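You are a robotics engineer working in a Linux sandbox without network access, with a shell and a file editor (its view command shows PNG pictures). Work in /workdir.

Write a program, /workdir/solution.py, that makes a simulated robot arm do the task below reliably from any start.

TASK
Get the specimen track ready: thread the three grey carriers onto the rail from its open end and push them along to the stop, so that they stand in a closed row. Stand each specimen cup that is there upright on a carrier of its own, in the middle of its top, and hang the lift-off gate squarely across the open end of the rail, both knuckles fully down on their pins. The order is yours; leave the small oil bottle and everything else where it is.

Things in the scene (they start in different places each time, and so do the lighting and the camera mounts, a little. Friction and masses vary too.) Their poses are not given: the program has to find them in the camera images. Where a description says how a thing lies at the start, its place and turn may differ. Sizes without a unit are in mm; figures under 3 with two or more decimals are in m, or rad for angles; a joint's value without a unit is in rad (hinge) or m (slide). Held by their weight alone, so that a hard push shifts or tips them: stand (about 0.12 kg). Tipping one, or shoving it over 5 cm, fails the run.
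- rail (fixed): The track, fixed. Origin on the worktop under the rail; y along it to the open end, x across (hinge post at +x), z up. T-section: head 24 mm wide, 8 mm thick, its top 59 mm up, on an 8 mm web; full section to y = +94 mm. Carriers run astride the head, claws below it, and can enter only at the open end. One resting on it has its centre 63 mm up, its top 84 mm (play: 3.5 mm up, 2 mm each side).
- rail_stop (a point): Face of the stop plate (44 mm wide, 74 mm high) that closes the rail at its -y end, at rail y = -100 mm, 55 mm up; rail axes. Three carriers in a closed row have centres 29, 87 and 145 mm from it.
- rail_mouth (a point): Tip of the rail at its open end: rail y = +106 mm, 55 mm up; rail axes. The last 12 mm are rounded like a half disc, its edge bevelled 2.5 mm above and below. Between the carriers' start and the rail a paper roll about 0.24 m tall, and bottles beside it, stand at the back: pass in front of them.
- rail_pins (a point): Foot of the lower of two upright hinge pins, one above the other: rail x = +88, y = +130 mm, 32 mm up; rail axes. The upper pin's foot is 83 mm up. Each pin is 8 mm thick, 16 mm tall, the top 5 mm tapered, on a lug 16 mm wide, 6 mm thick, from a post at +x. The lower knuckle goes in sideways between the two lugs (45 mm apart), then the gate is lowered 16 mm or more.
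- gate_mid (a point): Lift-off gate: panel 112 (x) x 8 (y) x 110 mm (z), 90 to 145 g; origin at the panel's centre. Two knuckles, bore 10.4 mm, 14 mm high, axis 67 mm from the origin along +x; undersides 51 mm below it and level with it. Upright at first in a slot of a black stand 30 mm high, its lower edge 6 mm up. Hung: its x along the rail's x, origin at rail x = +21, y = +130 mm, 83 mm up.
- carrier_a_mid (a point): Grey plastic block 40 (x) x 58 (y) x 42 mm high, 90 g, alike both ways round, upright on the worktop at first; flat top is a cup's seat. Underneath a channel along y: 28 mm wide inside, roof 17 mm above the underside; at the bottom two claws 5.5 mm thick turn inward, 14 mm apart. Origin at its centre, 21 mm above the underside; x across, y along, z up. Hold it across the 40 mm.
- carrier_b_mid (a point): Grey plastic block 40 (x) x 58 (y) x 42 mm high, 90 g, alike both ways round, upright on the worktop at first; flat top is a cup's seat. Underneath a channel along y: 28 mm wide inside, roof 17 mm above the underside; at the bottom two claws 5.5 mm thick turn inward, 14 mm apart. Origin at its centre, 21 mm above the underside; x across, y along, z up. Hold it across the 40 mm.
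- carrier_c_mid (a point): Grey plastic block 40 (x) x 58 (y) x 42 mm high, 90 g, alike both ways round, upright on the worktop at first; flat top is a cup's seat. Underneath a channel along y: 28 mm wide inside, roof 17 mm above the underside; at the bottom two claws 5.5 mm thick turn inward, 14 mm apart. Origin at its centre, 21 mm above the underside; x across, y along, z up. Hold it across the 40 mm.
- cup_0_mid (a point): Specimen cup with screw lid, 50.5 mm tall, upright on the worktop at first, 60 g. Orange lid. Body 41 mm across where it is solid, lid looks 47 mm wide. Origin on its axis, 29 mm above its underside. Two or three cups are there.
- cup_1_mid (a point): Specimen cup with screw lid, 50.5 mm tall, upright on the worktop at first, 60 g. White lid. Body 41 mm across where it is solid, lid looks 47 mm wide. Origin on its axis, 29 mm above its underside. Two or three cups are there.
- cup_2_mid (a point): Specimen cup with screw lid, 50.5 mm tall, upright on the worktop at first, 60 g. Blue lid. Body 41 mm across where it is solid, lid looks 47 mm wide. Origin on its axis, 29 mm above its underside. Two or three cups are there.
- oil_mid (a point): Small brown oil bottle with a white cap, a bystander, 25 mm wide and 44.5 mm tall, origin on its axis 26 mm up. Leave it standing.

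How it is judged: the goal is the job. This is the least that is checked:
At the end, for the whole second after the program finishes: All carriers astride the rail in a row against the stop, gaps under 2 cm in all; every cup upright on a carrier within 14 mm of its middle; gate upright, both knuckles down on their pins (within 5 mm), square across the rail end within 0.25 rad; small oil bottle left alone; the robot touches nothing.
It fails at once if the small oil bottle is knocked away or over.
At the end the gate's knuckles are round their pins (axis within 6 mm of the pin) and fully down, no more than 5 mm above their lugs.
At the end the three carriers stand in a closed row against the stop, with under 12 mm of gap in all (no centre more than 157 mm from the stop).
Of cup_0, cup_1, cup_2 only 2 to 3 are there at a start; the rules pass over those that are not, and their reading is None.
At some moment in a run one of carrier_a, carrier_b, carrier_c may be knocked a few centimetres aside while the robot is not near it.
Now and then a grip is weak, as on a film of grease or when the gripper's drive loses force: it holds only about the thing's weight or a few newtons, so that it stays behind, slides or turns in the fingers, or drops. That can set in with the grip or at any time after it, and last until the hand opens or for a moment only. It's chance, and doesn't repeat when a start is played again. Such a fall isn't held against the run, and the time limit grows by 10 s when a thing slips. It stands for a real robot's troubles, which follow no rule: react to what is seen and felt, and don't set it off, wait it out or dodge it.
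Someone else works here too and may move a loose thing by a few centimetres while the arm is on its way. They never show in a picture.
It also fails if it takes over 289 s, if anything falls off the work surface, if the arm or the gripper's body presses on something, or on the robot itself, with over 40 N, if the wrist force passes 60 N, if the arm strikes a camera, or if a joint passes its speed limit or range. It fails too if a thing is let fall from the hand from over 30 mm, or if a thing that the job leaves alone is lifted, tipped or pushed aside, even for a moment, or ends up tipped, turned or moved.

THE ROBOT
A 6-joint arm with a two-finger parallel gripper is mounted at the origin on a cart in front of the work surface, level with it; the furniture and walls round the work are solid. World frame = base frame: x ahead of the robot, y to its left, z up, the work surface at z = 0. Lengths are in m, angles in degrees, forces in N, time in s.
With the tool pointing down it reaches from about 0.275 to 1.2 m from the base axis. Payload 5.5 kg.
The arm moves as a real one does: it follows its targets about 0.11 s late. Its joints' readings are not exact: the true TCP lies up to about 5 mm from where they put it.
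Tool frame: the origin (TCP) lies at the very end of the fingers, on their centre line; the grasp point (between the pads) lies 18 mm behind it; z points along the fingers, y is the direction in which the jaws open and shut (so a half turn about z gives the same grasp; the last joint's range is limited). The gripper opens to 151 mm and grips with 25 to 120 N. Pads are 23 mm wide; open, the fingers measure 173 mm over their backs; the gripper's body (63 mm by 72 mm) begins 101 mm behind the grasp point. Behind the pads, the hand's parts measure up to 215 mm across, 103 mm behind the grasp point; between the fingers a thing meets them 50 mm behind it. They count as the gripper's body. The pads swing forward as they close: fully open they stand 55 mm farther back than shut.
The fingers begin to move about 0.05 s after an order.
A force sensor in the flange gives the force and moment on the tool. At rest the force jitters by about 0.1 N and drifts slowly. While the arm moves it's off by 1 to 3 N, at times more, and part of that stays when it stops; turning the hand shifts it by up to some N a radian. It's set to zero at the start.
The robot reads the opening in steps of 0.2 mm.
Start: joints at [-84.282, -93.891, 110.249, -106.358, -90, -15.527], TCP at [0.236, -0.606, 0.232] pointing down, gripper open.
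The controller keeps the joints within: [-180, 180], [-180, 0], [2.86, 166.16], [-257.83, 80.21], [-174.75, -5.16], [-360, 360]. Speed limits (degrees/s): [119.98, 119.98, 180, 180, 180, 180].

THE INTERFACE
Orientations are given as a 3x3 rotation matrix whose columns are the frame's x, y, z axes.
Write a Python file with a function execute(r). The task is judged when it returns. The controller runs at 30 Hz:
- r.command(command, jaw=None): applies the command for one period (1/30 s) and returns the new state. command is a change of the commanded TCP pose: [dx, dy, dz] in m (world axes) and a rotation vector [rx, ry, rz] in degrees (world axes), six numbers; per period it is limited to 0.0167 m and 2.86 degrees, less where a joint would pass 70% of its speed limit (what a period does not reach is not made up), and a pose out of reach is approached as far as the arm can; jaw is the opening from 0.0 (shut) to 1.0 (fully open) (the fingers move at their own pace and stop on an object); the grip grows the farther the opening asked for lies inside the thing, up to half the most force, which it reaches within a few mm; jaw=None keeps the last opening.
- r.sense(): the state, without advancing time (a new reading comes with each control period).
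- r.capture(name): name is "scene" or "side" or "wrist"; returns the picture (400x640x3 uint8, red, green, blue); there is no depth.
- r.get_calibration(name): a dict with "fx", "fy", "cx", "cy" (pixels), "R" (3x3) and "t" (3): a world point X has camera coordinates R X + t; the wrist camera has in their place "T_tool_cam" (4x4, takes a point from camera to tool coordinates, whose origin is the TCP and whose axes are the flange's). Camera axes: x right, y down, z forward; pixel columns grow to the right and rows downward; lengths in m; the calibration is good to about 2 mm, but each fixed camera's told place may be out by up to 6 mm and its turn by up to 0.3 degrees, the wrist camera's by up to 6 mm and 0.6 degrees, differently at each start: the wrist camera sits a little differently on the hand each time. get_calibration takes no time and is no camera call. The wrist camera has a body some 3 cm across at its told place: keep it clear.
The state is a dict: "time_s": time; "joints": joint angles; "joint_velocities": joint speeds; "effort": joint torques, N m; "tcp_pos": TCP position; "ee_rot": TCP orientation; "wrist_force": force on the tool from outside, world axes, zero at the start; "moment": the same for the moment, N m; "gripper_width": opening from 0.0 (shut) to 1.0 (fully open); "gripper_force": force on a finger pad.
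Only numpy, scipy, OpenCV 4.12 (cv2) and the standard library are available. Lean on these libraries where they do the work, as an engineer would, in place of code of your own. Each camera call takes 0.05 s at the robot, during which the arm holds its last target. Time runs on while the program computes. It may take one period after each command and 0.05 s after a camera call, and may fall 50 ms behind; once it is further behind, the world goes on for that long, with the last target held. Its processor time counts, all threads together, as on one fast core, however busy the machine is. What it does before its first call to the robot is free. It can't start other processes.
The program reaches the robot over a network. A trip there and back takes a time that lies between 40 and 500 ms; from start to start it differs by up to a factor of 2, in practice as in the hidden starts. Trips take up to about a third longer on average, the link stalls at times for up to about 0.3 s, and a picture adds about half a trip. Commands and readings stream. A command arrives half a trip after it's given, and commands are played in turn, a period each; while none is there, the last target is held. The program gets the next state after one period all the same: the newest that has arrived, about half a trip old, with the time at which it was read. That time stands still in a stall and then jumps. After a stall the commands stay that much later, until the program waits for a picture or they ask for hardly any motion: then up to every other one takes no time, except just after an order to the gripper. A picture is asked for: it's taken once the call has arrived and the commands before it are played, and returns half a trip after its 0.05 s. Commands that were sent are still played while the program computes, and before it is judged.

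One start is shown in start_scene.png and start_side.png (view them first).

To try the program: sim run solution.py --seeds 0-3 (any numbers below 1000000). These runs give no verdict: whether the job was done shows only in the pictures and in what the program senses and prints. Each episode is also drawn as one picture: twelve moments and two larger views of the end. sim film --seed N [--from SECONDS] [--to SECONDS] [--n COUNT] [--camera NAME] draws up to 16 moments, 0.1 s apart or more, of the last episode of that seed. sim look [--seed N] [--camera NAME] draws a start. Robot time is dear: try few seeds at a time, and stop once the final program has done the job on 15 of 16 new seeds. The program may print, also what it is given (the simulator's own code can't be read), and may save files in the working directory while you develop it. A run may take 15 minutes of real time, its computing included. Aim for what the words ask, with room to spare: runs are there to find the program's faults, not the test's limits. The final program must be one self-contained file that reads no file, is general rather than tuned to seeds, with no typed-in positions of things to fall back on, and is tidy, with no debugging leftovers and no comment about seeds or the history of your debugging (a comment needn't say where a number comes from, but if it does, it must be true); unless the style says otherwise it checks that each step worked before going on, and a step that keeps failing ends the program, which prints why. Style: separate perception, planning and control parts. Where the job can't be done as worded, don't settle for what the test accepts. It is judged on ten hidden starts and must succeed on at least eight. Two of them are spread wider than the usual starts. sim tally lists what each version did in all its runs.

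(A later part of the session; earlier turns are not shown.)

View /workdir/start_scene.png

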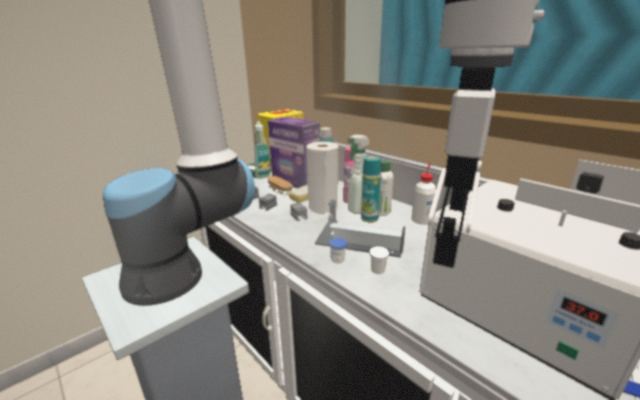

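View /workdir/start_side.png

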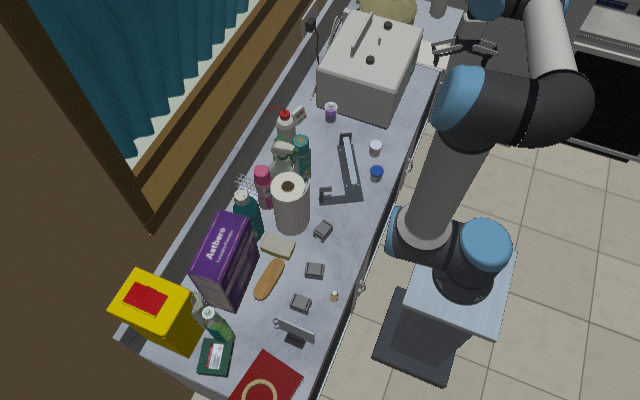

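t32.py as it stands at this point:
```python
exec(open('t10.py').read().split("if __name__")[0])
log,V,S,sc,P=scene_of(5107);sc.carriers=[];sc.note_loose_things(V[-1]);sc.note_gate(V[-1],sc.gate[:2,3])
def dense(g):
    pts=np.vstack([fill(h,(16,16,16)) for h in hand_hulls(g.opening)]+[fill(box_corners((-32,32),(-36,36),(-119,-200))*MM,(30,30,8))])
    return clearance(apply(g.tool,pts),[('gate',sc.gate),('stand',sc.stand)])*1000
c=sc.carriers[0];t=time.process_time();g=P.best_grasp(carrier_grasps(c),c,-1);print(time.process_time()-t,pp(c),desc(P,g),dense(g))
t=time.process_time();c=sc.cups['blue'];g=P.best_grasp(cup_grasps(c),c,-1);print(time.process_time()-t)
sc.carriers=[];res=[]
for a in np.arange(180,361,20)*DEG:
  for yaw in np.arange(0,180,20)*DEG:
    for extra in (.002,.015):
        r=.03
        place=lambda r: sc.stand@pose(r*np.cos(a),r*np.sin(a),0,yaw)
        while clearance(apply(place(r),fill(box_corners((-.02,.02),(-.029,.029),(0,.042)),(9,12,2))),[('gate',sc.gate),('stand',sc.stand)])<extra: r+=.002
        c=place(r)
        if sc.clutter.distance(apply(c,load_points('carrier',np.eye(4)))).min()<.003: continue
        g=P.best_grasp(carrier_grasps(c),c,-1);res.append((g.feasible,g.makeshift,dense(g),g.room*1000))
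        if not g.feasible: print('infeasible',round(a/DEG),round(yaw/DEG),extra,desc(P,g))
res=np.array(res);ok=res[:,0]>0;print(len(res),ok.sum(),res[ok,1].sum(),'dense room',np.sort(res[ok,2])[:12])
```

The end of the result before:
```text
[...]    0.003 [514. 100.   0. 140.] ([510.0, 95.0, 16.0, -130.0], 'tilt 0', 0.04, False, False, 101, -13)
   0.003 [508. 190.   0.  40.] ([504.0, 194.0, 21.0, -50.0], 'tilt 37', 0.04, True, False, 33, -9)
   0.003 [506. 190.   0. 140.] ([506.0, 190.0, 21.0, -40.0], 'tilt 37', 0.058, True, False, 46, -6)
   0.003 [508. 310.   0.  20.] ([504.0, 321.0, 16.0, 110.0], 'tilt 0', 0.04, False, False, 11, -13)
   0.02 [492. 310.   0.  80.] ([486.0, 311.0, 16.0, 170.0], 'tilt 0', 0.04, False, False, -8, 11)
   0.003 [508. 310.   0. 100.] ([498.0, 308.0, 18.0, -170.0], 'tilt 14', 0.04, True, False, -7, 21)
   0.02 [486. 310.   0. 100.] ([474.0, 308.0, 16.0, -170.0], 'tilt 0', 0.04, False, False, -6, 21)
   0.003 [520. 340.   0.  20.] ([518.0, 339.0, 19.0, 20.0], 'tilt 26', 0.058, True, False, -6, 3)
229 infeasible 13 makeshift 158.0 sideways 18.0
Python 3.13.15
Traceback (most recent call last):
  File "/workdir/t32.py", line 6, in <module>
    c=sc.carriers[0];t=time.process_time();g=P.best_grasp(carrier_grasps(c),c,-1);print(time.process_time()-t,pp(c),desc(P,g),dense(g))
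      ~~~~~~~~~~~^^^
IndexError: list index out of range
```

```bash
cd /workdir && sed -i '6,7d' t32.py && python3 t32.py; sim run dev.py --seeds 163
```

```text
infeasible 300 80 0.002 ([506.0, 346.0, 18.0, -82.0], 'tilt 9', 0.058, True, False, 12, 3)
infeasible 320 100 0.015 ([546.0, 346.0, 19.0, -66.0], 'tilt 23', 0.058, True, False, 4, 3)
infeasible 320 140 0.002 ([529.0, 352.0, 18.0, 158.0], 'tilt 14', 0.058, True, False, -5, 16)
infeasible 320 160 0.002 ([519.0, 371.0, 18.0, -92.0], 'tilt 9', 0.04, True, False, -6, 15)
infeasible 340 0 0.002 ([558.0, 384.0, 16.0, 108.0], 'tilt 0', 0.04, False, False, 3, -8)
infeasible 340 0 0.015 ([568.0, 389.0, 16.0, 108.0], 'tilt 0', 0.04, False, False, 1, -10)
infeasible 340 20 0.002 ([557.0, 374.0, 16.0, 128.0], 'tilt 0', 0.04, False, False, 19, -9)
infeasible 340 20 0.015 ([570.0, 383.0, 16.0, 128.0], 'tilt 0', 0.04, False, False, 19, -12)
infeasible 340 60 0.015 ([564.0, 379.0, 21.0, -12.0], 'tilt 37', 0.04, True, False, -5, 9)
infeasible 340 80 0.002 ([565.0, 379.0, 16.0, -172.0], 'tilt 0', 0.04, False, False, 15, -16)
infeasible 340 80 0.015 ([574.0, 378.0, 16.0, -172.0], 'tilt 0', 0.04, False, False, 23, -21)
infeasible 340 100 0.002 ([545.0, 372.0, 18.0, 118.0], 'tilt 0', 0.058, True, False, 16, -12)
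infeasible 340 100 0.015 ([568.0, 378.0, 18.0, 118.0], 'tilt 0', 0.058, True, False, 18, -13)
infeasible 340 160 0.002 ([545.0, 377.0, 19.0, 0.0], 'tilt 17', 0.058, True, False, 7, -3)
infeasible 340 160 0.015 ([563.0, 366.0, 16.0, 88.0], 'tilt 0', 0.04, False, False, 4, -19)
infeasible 360 20 0.002 ([551.0, 413.0, 18.0, -142.0], 'tilt 0', 0.058, True, False, 19, 3)
infeasible 360 20 0.015 ([560.0, 414.0, 18.0, -142.0], 'tilt 14', 0.058, True, False, 4, 3)
infeasible 360 40 0.002 ([558.0, 415.0, 18.0, -122.0], 'tilt 0', 0.058, True, False, 9, -9)
infeasible 360 40 0.015 ([573.0, 420.0, 18.0, -122.0], 'tilt 0', 0.058, True, False, 17, -15)
infeasible 360 60 0.015 ([577.0, 420.0, 18.0, -102.0], 'tilt 9', 0.058, True, False, 3, -10)
infeasible 360 120 0.002 ([556.0, 408.0, 16.0, -132.0], 'tilt 0', 0.04, False, False, 3, -3)
infeasible 360 140 0.002 ([567.0, 431.0, 19.0, -110.0], 'tilt 17', 0.04, True, False, 3, 4)
infeasible 360 160 0.015 ([559.0, 419.0, 19.0, 176.0], 'tilt 17', 0.058, True, False, 6, 3)
160 137 57.0 dense room [-0.58 -0.22 -0.04  0.31  0.35  0.36  0.59  0.92  1.15  1.43  1.55  1.55]
seed 163: ran (171.77 s, 7.17 s of it while the program computed)
  peaks (forces smoothed over 0.04 s; joint_speed as a share of its limit): {'wrist_N': 16.62, 'joint_speed': 0.57}
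  printed:
    log 167 [array([-0.15, -0.79,  0.53]), array([0.21, 0.71, 1.38])]
      12.6 s  found 3 carriers and the cups: blue, orange, white
         held v7 [ 0.2  0.8 -0.3  0.2  0.   0. ] 1.0 0.83 in tool [-0.2 -0.1 16.8]
         held v8 [ 0.1  0.1  0.3 -0.3  0.   0. ] 1.0 0.83 in tool [ 0.4  0.  16.2]
         rail [-0.3  -0.03  0.14  0.01]
         touch 25.7-31.0 [-3.9  4.7  0.8] left 2.3
      33.5 s  carrier 1 is on the rail, gaps 0.3 mm
         held v11 [ 0.6  0.1 -0.3  0.  -0.  -0. ] 1.0 0.83 in tool [-0.1 -0.  16.8]
         held v12 [ 0.5 -0.3  0.1 -0.3  0.  -0. ] 1.0 0.83 in tool [ 0.4  0.  16.3]
         rail [-0.34 -0.02  0.1  -0.01]
         touch 45.6-50.1 [-3.8  5.6  2. ] left 2.5
      52.4 s  carrier 2 is on the rail, gaps 0.4 mm
         touch 61.9-64.5 [-2.2 -0.7  6.4] left 2.1
      66.2 s  put a carrier down in the open
      74.9 s  mount_carrier: the carrier slips, with 10 N on the pads
         held v19 [ 0.5  0.3 -0.2  0.1  0.   0.1] 1.0 0.83 in tool [-0.1 -0.1 16.6]
         held v20 [ 0.4 -0.2  0.2 -0.3  0.   0.1] 1.0 0.83 in tool [ 0.4  0.  16.2]
         rail [-0.32  0.    0.17  0.  ]
         touch 87.7-91.3 [-4.2  5.7  2.1] left 2.5
      93.7 s  carrier 3 is on the rail, gaps 0.7 mm
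         held v23 [ 0.4 -0.7  0.1  0.   0.   0. ] 1.0 0.54 in tool [-0.3  0.3 20.4]
         held v24 [ 0.4 -1.2 -0.5  0.   0.   0. ] 1.0 0.54 in tool [-0.7  0.3 21. ]
         touch 105.3-107.0 [-1.8  2.   8.4] left 3.7
     111.1 s  the blue cup stands 1.4 mm from its carrier's middle
         held v27 [-0.1 -0.4  0.2  0.   0.  -0. ] 1.0 0.52 in tool [-0.4  0.  20.3]
         held v28 [-0.  -0.4  0.3 -0.   0.   0. ] 1.0 0.52 in tool [-0.3 -0.  20.2]
         touch 121.2-122.6 [-1.   1.5  6.9] left 4.6
     125.0 s  the orange cup stands 0.7 mm from its carrier's middle
         held v31 [-0.1 -0.1 -0.3 -0.   0.   0. ] 1.0 0.52 in tool [-0.5  0.1 20.8]
         held v32 [-0.  -0.1 -0.5  0.   0.  -0. ] 1.0 0.52 in tool [-0.4  0.  20.9]
         touch 135.2-136.7 [-1.6  1.4  7.6] left 3.9
     138.9 s  the white cup stands 0.6 mm from its carrier's middle
         held v35 [ 0.3  0.4 -0.5  0.1 -0.1  0. ] 0.97 0.69 in tool [-2.  -0.1  3.9]
         route 0.03 [[422, 365, 98, -19], [422, 365, 98, -19], [400, 346, 98, -29], [400, 300, 98, -52], [420, 236, 98, -85], [420, 236, 77, -85]]
         route 0.30 [[420, 236, 77, -85], [420, 236, 89, -85], [420, 169, 89, -85], [420, -74, 89, -85], [441, -206, 89, 37], [441, -206, 77, 37]]
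         route 0.03 [[441, -206, 77, 37], [441, -206, 108, 37], [441, -206, 108, 37], [441, -206, 108, 37]]
         held v36 [ 0.   0.3 -0.7  0.1  0.1  0.2] 0.92 0.69 in tool [-2.3  0.   4.1]
         rail [-0.79 -0.21  0.47 -0.01]
         touch 158.9-161.7 [-1.3 -0.4  6.7] left 3.0
         held v37 [-0.1  0.2 -0.8 -0.  -0.   0.1] 0.76 0.69 in tool [-2.4  0.1  4.2]
         rail [-0.51 -0.13  0.33 -0.02]
     170.4 s  the knuckles are 1.8 mm off their seats, the gate 0.0 deg askew
     170.4 s  the track is ready
seed 163 drawn, picture: /workdir/pics/film_120_163.png
1 run
```

```bash
cd /workdir && sim film --seed 163 --from 55 --to 67 --n 12
```

View /workdir/pics/film_120_163.png

```text
picture: /workdir/pics/part_7_163.png
```

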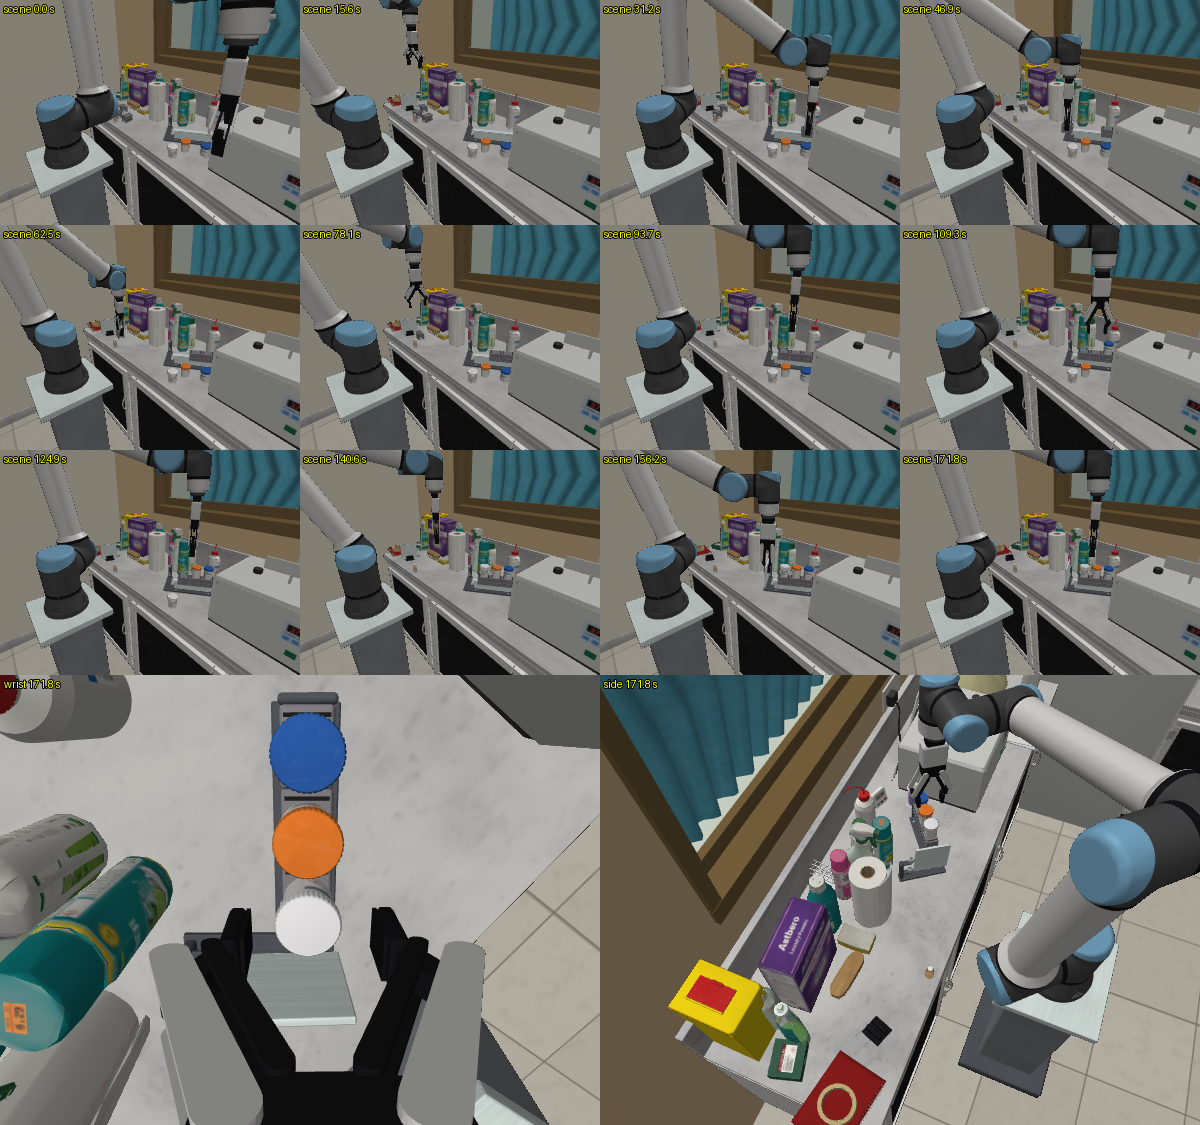

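```bash
cd /workdir && awk 'length>120' solution.py; grep -n -i "seed\|debug\|todo" solution.py; head -12 solution.py; python3 - <<'E'
import ast,re
s=open('solution.py').read();t=ast.parse(s)
names=set()
for n in ast.walk(t):
    if isinstance(n,(ast.FunctionDef,ast.ClassDef)): names.add(n.name)
    if isinstance(n,ast.Name) and isinstance(n.ctx,ast.Store): names.add(n.id)
    if isinstance(n,ast.Attribute) and isinstance(n.ctx,ast.Store): names.add(n.attr)
print([n for n in names if len(re.findall(r'\b'+n+r'\b',s))<2])
E
md5sum solution.py; sim run solution.py --seeds 170-175
```

```text
"""Get the specimen track ready: carriers onto the rail, cups onto the carriers, gate onto its pins.

Perception fits edge models of the things to wrist pictures, after calibrating the camera and the
joint readings on the fixed rail. Planning chooses grasps and routes by their clearance. Control
moves the arm and feels for contact. The job joins the three and checks every step.
"""

from itertools import product

import cv2
import numpy as np
from scipy.spatial.transform import Rotation
['execute']
89422bcb5b17660d3db9ef7383cf0fcf  solution.py
seed 170: ran (184.23 s, 5.74 s of it while the program computed)
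  peaks (forces smoothed over 0.04 s; joint_speed as a share of its limit): {'wrist_N': 20.24, 'joint_speed': 0.57}; upsets: ['carrier_a knocked at 29.4 s']
  printed:
      12.9 s  found 3 carriers and the cups: blue, white
      25.6 s  mount_carrier: the carrier slips, with 67 N on the pads
      53.7 s  carrier 1 is on the rail, gaps 0.2 mm
      74.7 s  carrier 2 is on the rail, gaps 0.3 mm
      84.7 s  mount_carrier: the carrier slips, with 67 N on the pads
     113.6 s  carrier 3 is on the rail, gaps 0.1 mm
     129.7 s  the blue cup stands 2.3 mm from its carrier's middle
     150.3 s  the white cup stands 1.1 mm from its carrier's middle
     182.9 s  the knuckles are 1.1 mm off their seats, the gate 0.2 deg askew
     182.9 s  the track is ready
seed 171: ran (160.25 s, 4.89 s of it while the program computed)
  peaks (forces smoothed over 0.04 s; joint_speed as a share of its limit): {'wrist_N': 16.02, 'joint_speed': 0.56}
  printed:
      13.1 s  found 3 carriers and the cups: blue, orange, white
      34.7 s  carrier 1 is on the rail, gaps 0.3 mm
      55.3 s  carrier 2 is on the rail, gaps 0.4 mm
      76.0 s  carrier 3 is on the rail, gaps 0.4 mm
      91.8 s  the blue cup stands 1.1 mm from its carrier's middle
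     110.8 s  the orange cup stands 0.3 mm from its carrier's middle
     126.0 s  the white cup stands 0.5 mm from its carrier's middle
     158.9 s  the knuckles are 1.3 mm off their seats, the gate 0.1 deg askew
     158.9 s  the track is ready
seed 172: ran (160.17 s, 5.6 s of it while the program computed)
  peaks (forces smoothed over 0.04 s; joint_speed as a share of its limit): {'wrist_N': 14.34, 'joint_speed': 0.59}; upsets: ['carrier_b knocked at 6.8 s', 'carrier_a was moved 19 mm at 16.4 s']
  printed:
      12.6 s  found 3 carriers and the cups: blue, orange, white
      25.9 s  mount_carrier: the carrier slips, with 23 N on the pads
      46.6 s  carrier 1 is on the rail, gaps 0.3 mm
      65.6 s  carrier 2 is on the rail, gaps 0.4 mm
      83.8 s  carrier 3 is on the rail, gaps 0.6 mm
      98.2 s  the orange cup stands 0.4 mm from its carrier's middle
     113.1 s  the white cup stands 0.8 mm from its carrier's middle
     128.0 s  the blue cup stands 0.7 mm from its carrier's middle
     158.8 s  the knuckles are 1.0 mm off their seats, the gate 0.0 deg askew
     158.8 s  the track is ready
seed 173: ran (164.13 s, 5.25 s of it while the program computed)
  peaks (forces smoothed over 0.04 s; joint_speed as a share of its limit): {'wrist_N': 15.57, 'joint_speed': 0.49}
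  printed:
      13.1 s  found 3 carriers and the cups: orange, white
      36.1 s  carrier 1 is on the rail, gaps 0.4 mm
      56.4 s  carrier 2 is on the rail, gaps 0.4 mm
      70.2 s  put a carrier down in the open
      87.3 s  carrier 3 is on the rail, gaps 0.4 mm
      97.1 s  seat_cup: the cup slips, with 3 N on the pads
     114.8 s  the orange cup stands 1.1 mm from its carrier's middle
     130.1 s  the white cup stands 0.9 mm from its carrier's middle
     162.8 s  the knuckles are 1.0 mm off their seats, the gate 0.2 deg askew
     162.8 s  the track is ready
seed 174: ran (193.42 s, 5.5 s of it while the program computed)
  peaks (forces smoothed over 0.04 s; joint_speed as a share of its limit): {'wrist_N': 31.02, 'joint_speed': 0.6}; upsets: ['carrier_a was moved 31 mm at 35.1 s']
  printed:
      12.6 s  found 3 carriers and the cups: blue, orange, white
      32.7 s  carrier 1 is on the rail, gaps -0.0 mm
      51.3 s  carrier 2 is on the rail, gaps 0.2 mm
      54.6 s  mount_carrier: the carrier is not where it was
      73.6 s  carrier 3 is on the rail, gaps -0.1 mm
      89.1 s  the blue cup stands 2.6 mm from its carrier's middle
     104.1 s  the white cup stands 2.1 mm from its carrier's middle
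     124.2 s  the orange cup stands 1.0 mm from its carrier's middle
     144.9 s  the knuckles did not go onto the pins
     150.8 s  the knuckles did not go onto the pins
     155.9 s  the knuckles did not go onto the pins
     161.6 s  the knuckles did not go onto the pins
     167.2 s  the knuckles did not go onto the pins
     172.9 s  the knuckles did not go onto the pins
     178.0 s  the knuckles did not go onto the pins
     183.8 s  the knuckles did not go onto the pins
     189.5 s  the knuckles did not go onto the pins
    Stopped: the gate does not go onto its pins; a gate outside its stand cannot be taken up again
seed 175: stopped at 121.46 s: the force at the wrist passed 60 N (121.46 s, 4.55 s of it while the program computed)
  peaks (forces smoothed over 0.04 s; joint_speed as a share of its limit): {'wrist_N': 60.88, 'joint_speed': 0.46}; upsets: ['carrier_a was moved 21 mm at 10.7 s']
  printed:
      12.8 s  found 3 carriers and the cups: blue, white
      33.8 s  carrier 1 is on the rail, gaps 0.3 mm
      51.6 s  carrier 2 is on the rail, gaps 0.6 mm
      70.5 s  carrier 3 is on the rail, gaps 0.4 mm
      84.7 s  the blue cup stands 0.8 mm from its carrier's middle
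     102.1 s  the white cup stands 0.9 mm from its carrier's middle
     121.4 s  the knuckles did not go onto the pins
seed 170 drawn, picture: /workdir/pics/film_126_170.png
seed 171 drawn, picture: /workdir/pics/film_126_171.png
seed 172 drawn, picture: /workdir/pics/film_126_172.png
seed 173 drawn, picture: /workdir/pics/film_126_173.png
seed 174 drawn, picture: /workdir/pics/film_126_174.png
seed 175 drawn, picture: /workdir/pics/film_126_175.png
6 run
```

```bash
cd /workdir && sim film --seed 175 --from 108 --to 121.4 --n 12 --camera wrist; sim film --seed 174 --from 133 --to 146 --n 12 --camera wrist; cat dev_tail.py
```

View /workdir/pics/film_126_175.png

View /workdir/pics/film_126_174.png

```text
picture: /workdir/pics/part_8_175.png
picture: /workdir/pics/part_9_174.png
INJECT=[]
SHORT=[]


_execute = execute
def execute(r):
    import pickle, traceback, sys
    log={'s':[],'v':[],'ev':[]}
    inj={'n':None};todo=list(INJECT)
    ca=Job.carry
    def ca2(s,goal,watchful=True):
        for t in todo:
            if (t[0]==s.load.kind or s.load.shape is LIDS.get(t[0])) and watchful: todo.remove(t);inj['n']=t[1];inj['w']=t[2];break
        return ca(s,goal,watchful)
    Job.carry=ca2
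    th=Job.thread_carrier
    def th2(s):
        th(s)
        if len(s.scene.row) in SHORT: s.arm.move(shifted(s.arm.target,s.scene.rail[:3,1]*.014),.03);print('     SHORT')
    Job.thread_carrier=th2
    class W:
        def command(s,c,jaw=None):
            if inj['n'] is not None:
                inj['n']-=1
                if inj['n']==0: jaw=inj['w']/151;print('     INJECT',r.sense()['time_s'],r.sense()['tcp_pos'].round(3))
                if inj['n']==-14: jaw=max(inj['w']-8.5,0)/151 if jaw is None else jaw;inj['n']=None
            st=r.command(c,jaw);log['s'].append(np.r_[st['time_s'],st['tcp_pos'],st['wrist_force'],st['gripper_width']*151,st['gripper_force'],c[:3]]);return st
        def sense(s): return r.sense()
        def get_calibration(s,n): return r.get_calibration(n)
        def capture(s,n):
            im=r.capture(n);log['v'].append((im,r.sense(),r.get_calibration(n)));return im
    global find_held
    fh=find_held
    def find_held(view,shape,expected,sig,scr):
        h=fh(view,shape,expected,sig,scr);F=Fit(shape,view.tool@(expected if h is None else h),[view],sig,(2,))
        print('     held v%d'%(len(log['v'])-1),None if h is None else np.round(untwist(inv(expected)@h)/np.r_[[MM]*3,[DEG]*3],1),round(F.support,2),round(F.coverage,2),'in tool',None if h is None else np.round(h[:3,3]*1000,1))
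        log['ev'].append((len(log['v'])-1,expected,h));return h
    rs=Scene.rail_seen_in
    def rs2(s,view,screens=()):
        T=rs(s,view,screens);print('     rail',np.round(untwist(inv(s.rail)@T)/np.r_[[MM]*3,[DEG]*3],2)[[0,1,2,5]]);log['cal'].append((s.rail,view.calibration.errors));return T
    Scene.rail_seen_in=rs2
    fe=Arm.feel
    def fe2(s,goal,speed,careful=()):
        t=s.time;f=fe(s,goal,speed,careful)
        if f is not None: print('     touch %.1f-%.1f'%(t,s.time),np.round(f,1),'left %.1f'%(np.linalg.norm(goal-s.target[:3,3])*1000))
        return f
    Arm.feel=fe2
    ro=Planner.route
    def ro2(s,a,g,o,load=None):
        import time;t=time.process_time();p=ro(s,a,g,o,load);t=time.process_time()-t
        if t>.25 or (load and load[0]=='gate'): print('     route %.2f'%t,np.round(p[:,:4]*[1000,1000,1000,57.3]).astype(int).tolist())
        return p
    Planner.route=ro2
    key=int(r.get_calibration('side')['t'][0]*1e6)%10000
    print('log',key,[np.round(-np.array(r.get_calibration(n)['R']).T@r.get_calibration(n)['t'],2) for n in ('scene','side')])
    fo=open('/workdir/d/run%d.pkl'%key,'wb',buffering=0)
    class L(list):
        def __init__(s,k): s.k=k
        def append(s,x): list.append(s,0);pickle.dump((s.k,x),fo)
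    for k in ('s','v','ev'): log[k]=L(k)
    log['cal']=L('cal')
    try: _execute(W())
    except Exception: print(traceback.format_exc())
```

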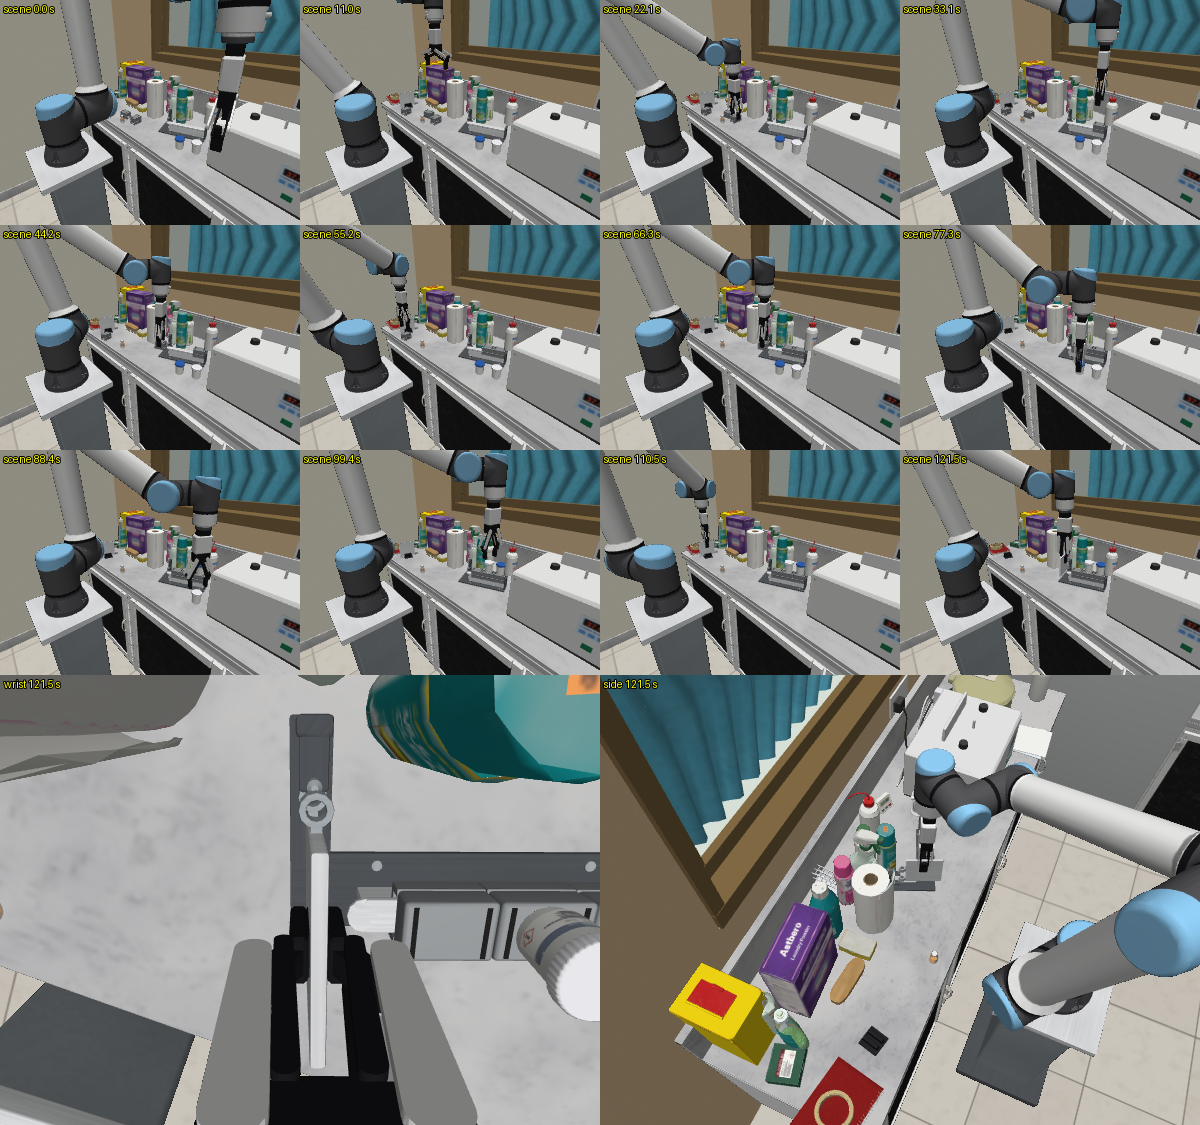

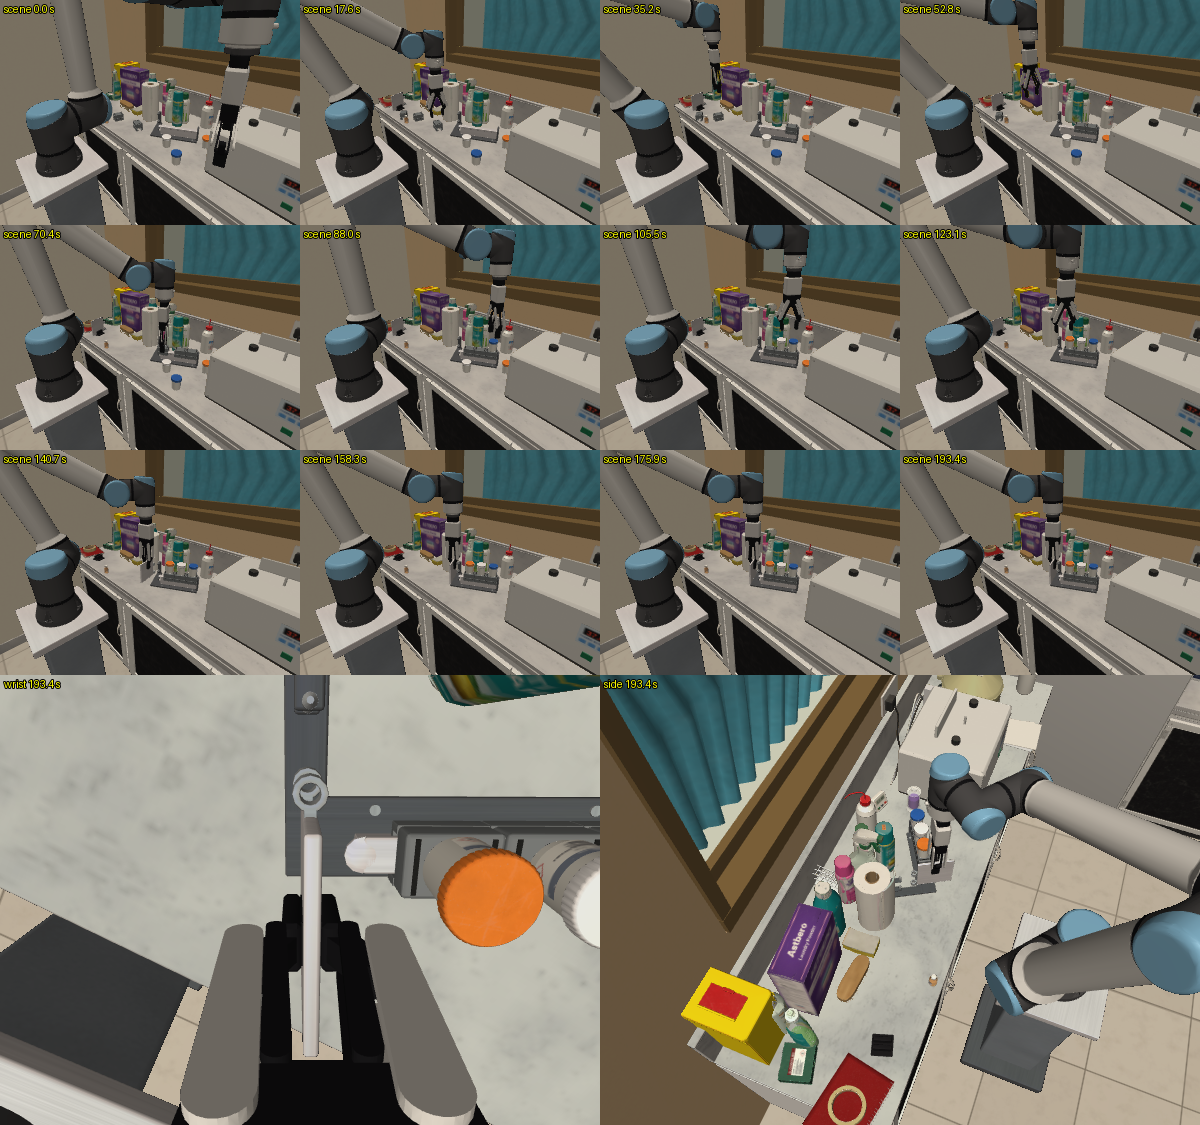

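```bash
cd /workdir && sim run dev.py --seeds 174-175 | grep -v "^ *route"
```

View /workdir/pics/part_8_175.png

View /workdir/pics/part_9_174.png

```text
seed 174: ran (157.17 s, 5.59 s of it while the program computed)
  peaks (forces smoothed over 0.04 s; joint_speed as a share of its limit): {'wrist_N': 13.18, 'joint_speed': 0.6}; upsets: ['carrier_a was moved 31 mm at 35.3 s']
  printed:
    log 826 [array([-0.15, -0.76,  0.55]), array([0.24, 0.71, 1.42])]
      12.6 s  found 3 carriers and the cups: blue, orange, white
         held v7 [ 0.6  0.3 -0.3  0.2 -0.   0. ] 1.0 0.83 in tool [-0.3 -0.1 16.7]
         held v8 [ 0.6  0.2 -0.2  0.1  0.   0. ] 1.0 0.83 in tool [-0.2 -0.  16.7]
         rail [ 0.1   0.16  0.06 -0.  ]
         touch 24.8-30.4 [-4.4  7.3  2.1] left 2.5
      32.9 s  carrier 1 is on the rail, gaps -0.0 mm
         held v11 [-0.   0.4  0.  -0.1  0.   0. ] 1.0 0.83 in tool [ 0.1 -0.1 16.4]
         held v12 [-0.1  0.5 -0.2  0.1  0.  -0. ] 1.0 0.83 in tool [-0.  -0.1 16.6]
         rail [0.06 0.13 0.04 0.  ]
         touch 44.5-49.3 [-3.2  5.5  1.8] left 2.6
      51.6 s  carrier 2 is on the rail, gaps 0.2 mm
      54.8 s  mount_carrier: the carrier is not where it was
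         held v17 [ 0.5  0.5 -0.1  0.1 -0.   0. ] 1.0 0.83 in tool [-0.1 -0.1 16.5]
         held v18 [ 0.4  0.5 -0.   0.1  0.  -0. ] 1.0 0.83 in tool [-0.1 -0.1 16.5]
         rail [0.1  0.06 0.01 0.01]
         touch 67.7-71.7 [-3.8  6.4  2.4] left 2.7
      73.9 s  carrier 3 is on the rail, gaps 0.0 mm
         held v21 [-1.7  0.7 -3.3 -0.  -0.  -0. ] 1.0 0.52 in tool [-2.3 -0.  23.8]
         held v22 [-1.7  0.7 -3.4 -0.  -0.  -0. ] 1.0 0.52 in tool [-2.3 -0.1 23.9]
         touch 84.8-86.9 [-1.6  1.6  7. ] left 0.7
      89.4 s  the blue cup stands 2.8 mm from its carrier's middle
         held v25 [ 0.7  1.3 -3.3 -0.   0.   0. ] 1.0 0.54 in tool [-1.8  0.2 23.8]
         held v26 [ 0.6  1.4 -3.4 -0.   0.   0. ] 1.0 0.54 in tool [-1.9  0.2 23.9]
         touch 99.6-101.7 [-1.2  1.1  7.1] left 0.7
     104.2 s  the white cup stands 2.2 mm from its carrier's middle
         held v30 [-0.2  0.3  1.3 -0.   0.  -0. ] 1.0 0.54 in tool [ 8.8 -0.3 18. ]
         held v31 [ 0.1  0.   0.9 -0.  -0.  -0. ] 1.0 0.54 in tool [ 8.5 -0.1 18.5]
         touch 118.7-120.0 [-1.2  1.1  6.3] left 5.2
     124.2 s  the orange cup stands 1.0 mm from its carrier's middle
         held v34 [ 0.3  0.3  0.5 -0.1  0.3 -0. ] 0.97 0.62 in tool [-2.1 -0.2  3. ]
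         held v35 [ 0.2  0.3  0.2 -0.2  0.2  0.1] 0.94 0.64 in tool [-2.2 -0.2  3.3]
         rail [-0.39 -0.13  0.38 -0.01]
         touch 144.3-147.0 [-1.3 -0.1  6.1] left 4.0
         held v36 [ 0.1  0.5  0.4 -0.1  0.2 -0.1] 0.77 0.64 in tool [-2.3 -0.4  3. ]
         rail [-0.42 -0.11  0.24 -0.02]
     155.8 s  the knuckles are 1.2 mm off their seats, the gate 0.4 deg askew
     155.8 s  the track is ready
seed 175: ran (158.98 s, 5.14 s of it while the program computed)
  peaks (forces smoothed over 0.04 s; joint_speed as a share of its limit): {'wrist_N': 13.19, 'joint_speed': 0.46}; upsets: ['carrier_a was moved 21 mm at 10.7 s']
  printed:
    log 9815 [array([-0.16, -0.8 ,  0.53]), array([0.22, 0.7 , 1.39])]
      12.8 s  found 3 carriers and the cups: blue, white
      23.9 s  mount_carrier: the carrier slips, with 15 N on the pads
         held v9 [ 0.4  0.5 -0.2 -0.2  0.   0. ] 1.0 0.83 in tool [ 0.  -0.2 16.6]
         held v10 [ 0.3  0.4 -0.  -0.4 -0.   0. ] 1.0 0.83 in tool [ 0.2 -0.1 16.5]
         rail [ 0.16  0.26  0.19 -0.  ]
         touch 36.4-41.8 [-2.5  6.8  1.8] left 2.4
      44.4 s  carrier 1 is on the rail, gaps 0.4 mm
         held v13 [ 0.6 -0.  -0.4 -0.2  0.   0. ] 1.0 0.83 in tool [-0.1 -0.1 16.9]
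         held v14 [ 0.6 -0.2 -0.3 -0.3 -0.   0. ] 1.0 0.83 in tool [ 0.  -0.1 16.7]
         rail [0.22 0.28 0.15 0.  ]
         touch 55.3-59.8 [-2.4  6.2  1.6] left 2.6
      62.1 s  carrier 2 is on the rail, gaps 0.4 mm
         held v17 [ 0.2 -0.6 -0.4 -0.2  0.   0.1] 1.0 0.83 in tool [-0.  -0.1 16.9]
         held v18 [ 0.2 -0.7 -0.3 -0.3  0.   0. ] 1.0 0.83 in tool [ 0.1 -0.1 16.8]
         rail [ 0.28  0.18  0.12 -0.  ]
         touch 74.9-78.6 [-3.   7.4  1.9] left 2.7
      80.9 s  carrier 3 is on the rail, gaps 0.4 mm
         held v21 [ 0.1 -0.2 -0.1  0.   0.   0. ] 1.0 0.52 in tool [-0.3  0.  20.6]
         held v22 [ 0.1 -0.2 -0.1  0.   0.  -0. ] 1.0 0.52 in tool [-0.3  0.  20.6]
         touch 91.0-92.5 [-1.9  1.3  7.4] left 4.0
      94.9 s  the blue cup stands 0.9 mm from its carrier's middle
         held v25 [ 0.1 -0.7 -0.2  0.  -0.  -0. ] 1.0 0.52 in tool [-0.3 -0.1 20.7]
         held v26 [ 0.3 -0.5  0.5 -0.   0.  -0. ] 1.0 0.52 in tool [-0.   0.1 20. ]
         touch 107.1-108.5 [-0.9  0.4  7.6] left 4.7
     112.6 s  the white cup stands 1.0 mm from its carrier's middle
         held v29 [ 0.5  0.5  2.   0.   0.2 -0. ] 0.92 0.71 in tool [-1.9 -0.3  1.4]
     129.5 s  hang_gate: the gate slips, with 35 N on the pads
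         held v31 [ 0.6  0.6  2.1  0.   0.2 -0.1] 0.93 0.7 in tool [-1.7 -0.3  1.3]
         held v32 [ 0.3  0.6  1.9 -0.   0.5  0.1] 0.92 0.7 in tool [-2.  -0.3  1.5]
         rail [-0.36 -0.08  0.39  0.  ]
         touch 146.3-148.8 [-1.  -0.   6.1] left 5.3
         held v33 [ 0.2  0.5  1.5 -0.1  0.4  0.1] 0.75 0.7 in tool [-2.2 -0.2  1.9]
         rail [-0.23 -0.11  0.26 -0.01]
     157.7 s  the knuckles are 1.2 mm off their seats, the gate 0.3 deg askew
     157.7 s  the track is ready
seed 174 drawn, picture: /workdir/pics/film_128_174.png
seed 175 drawn, picture: /workdir/pics/film_128_175.png
2 run
```

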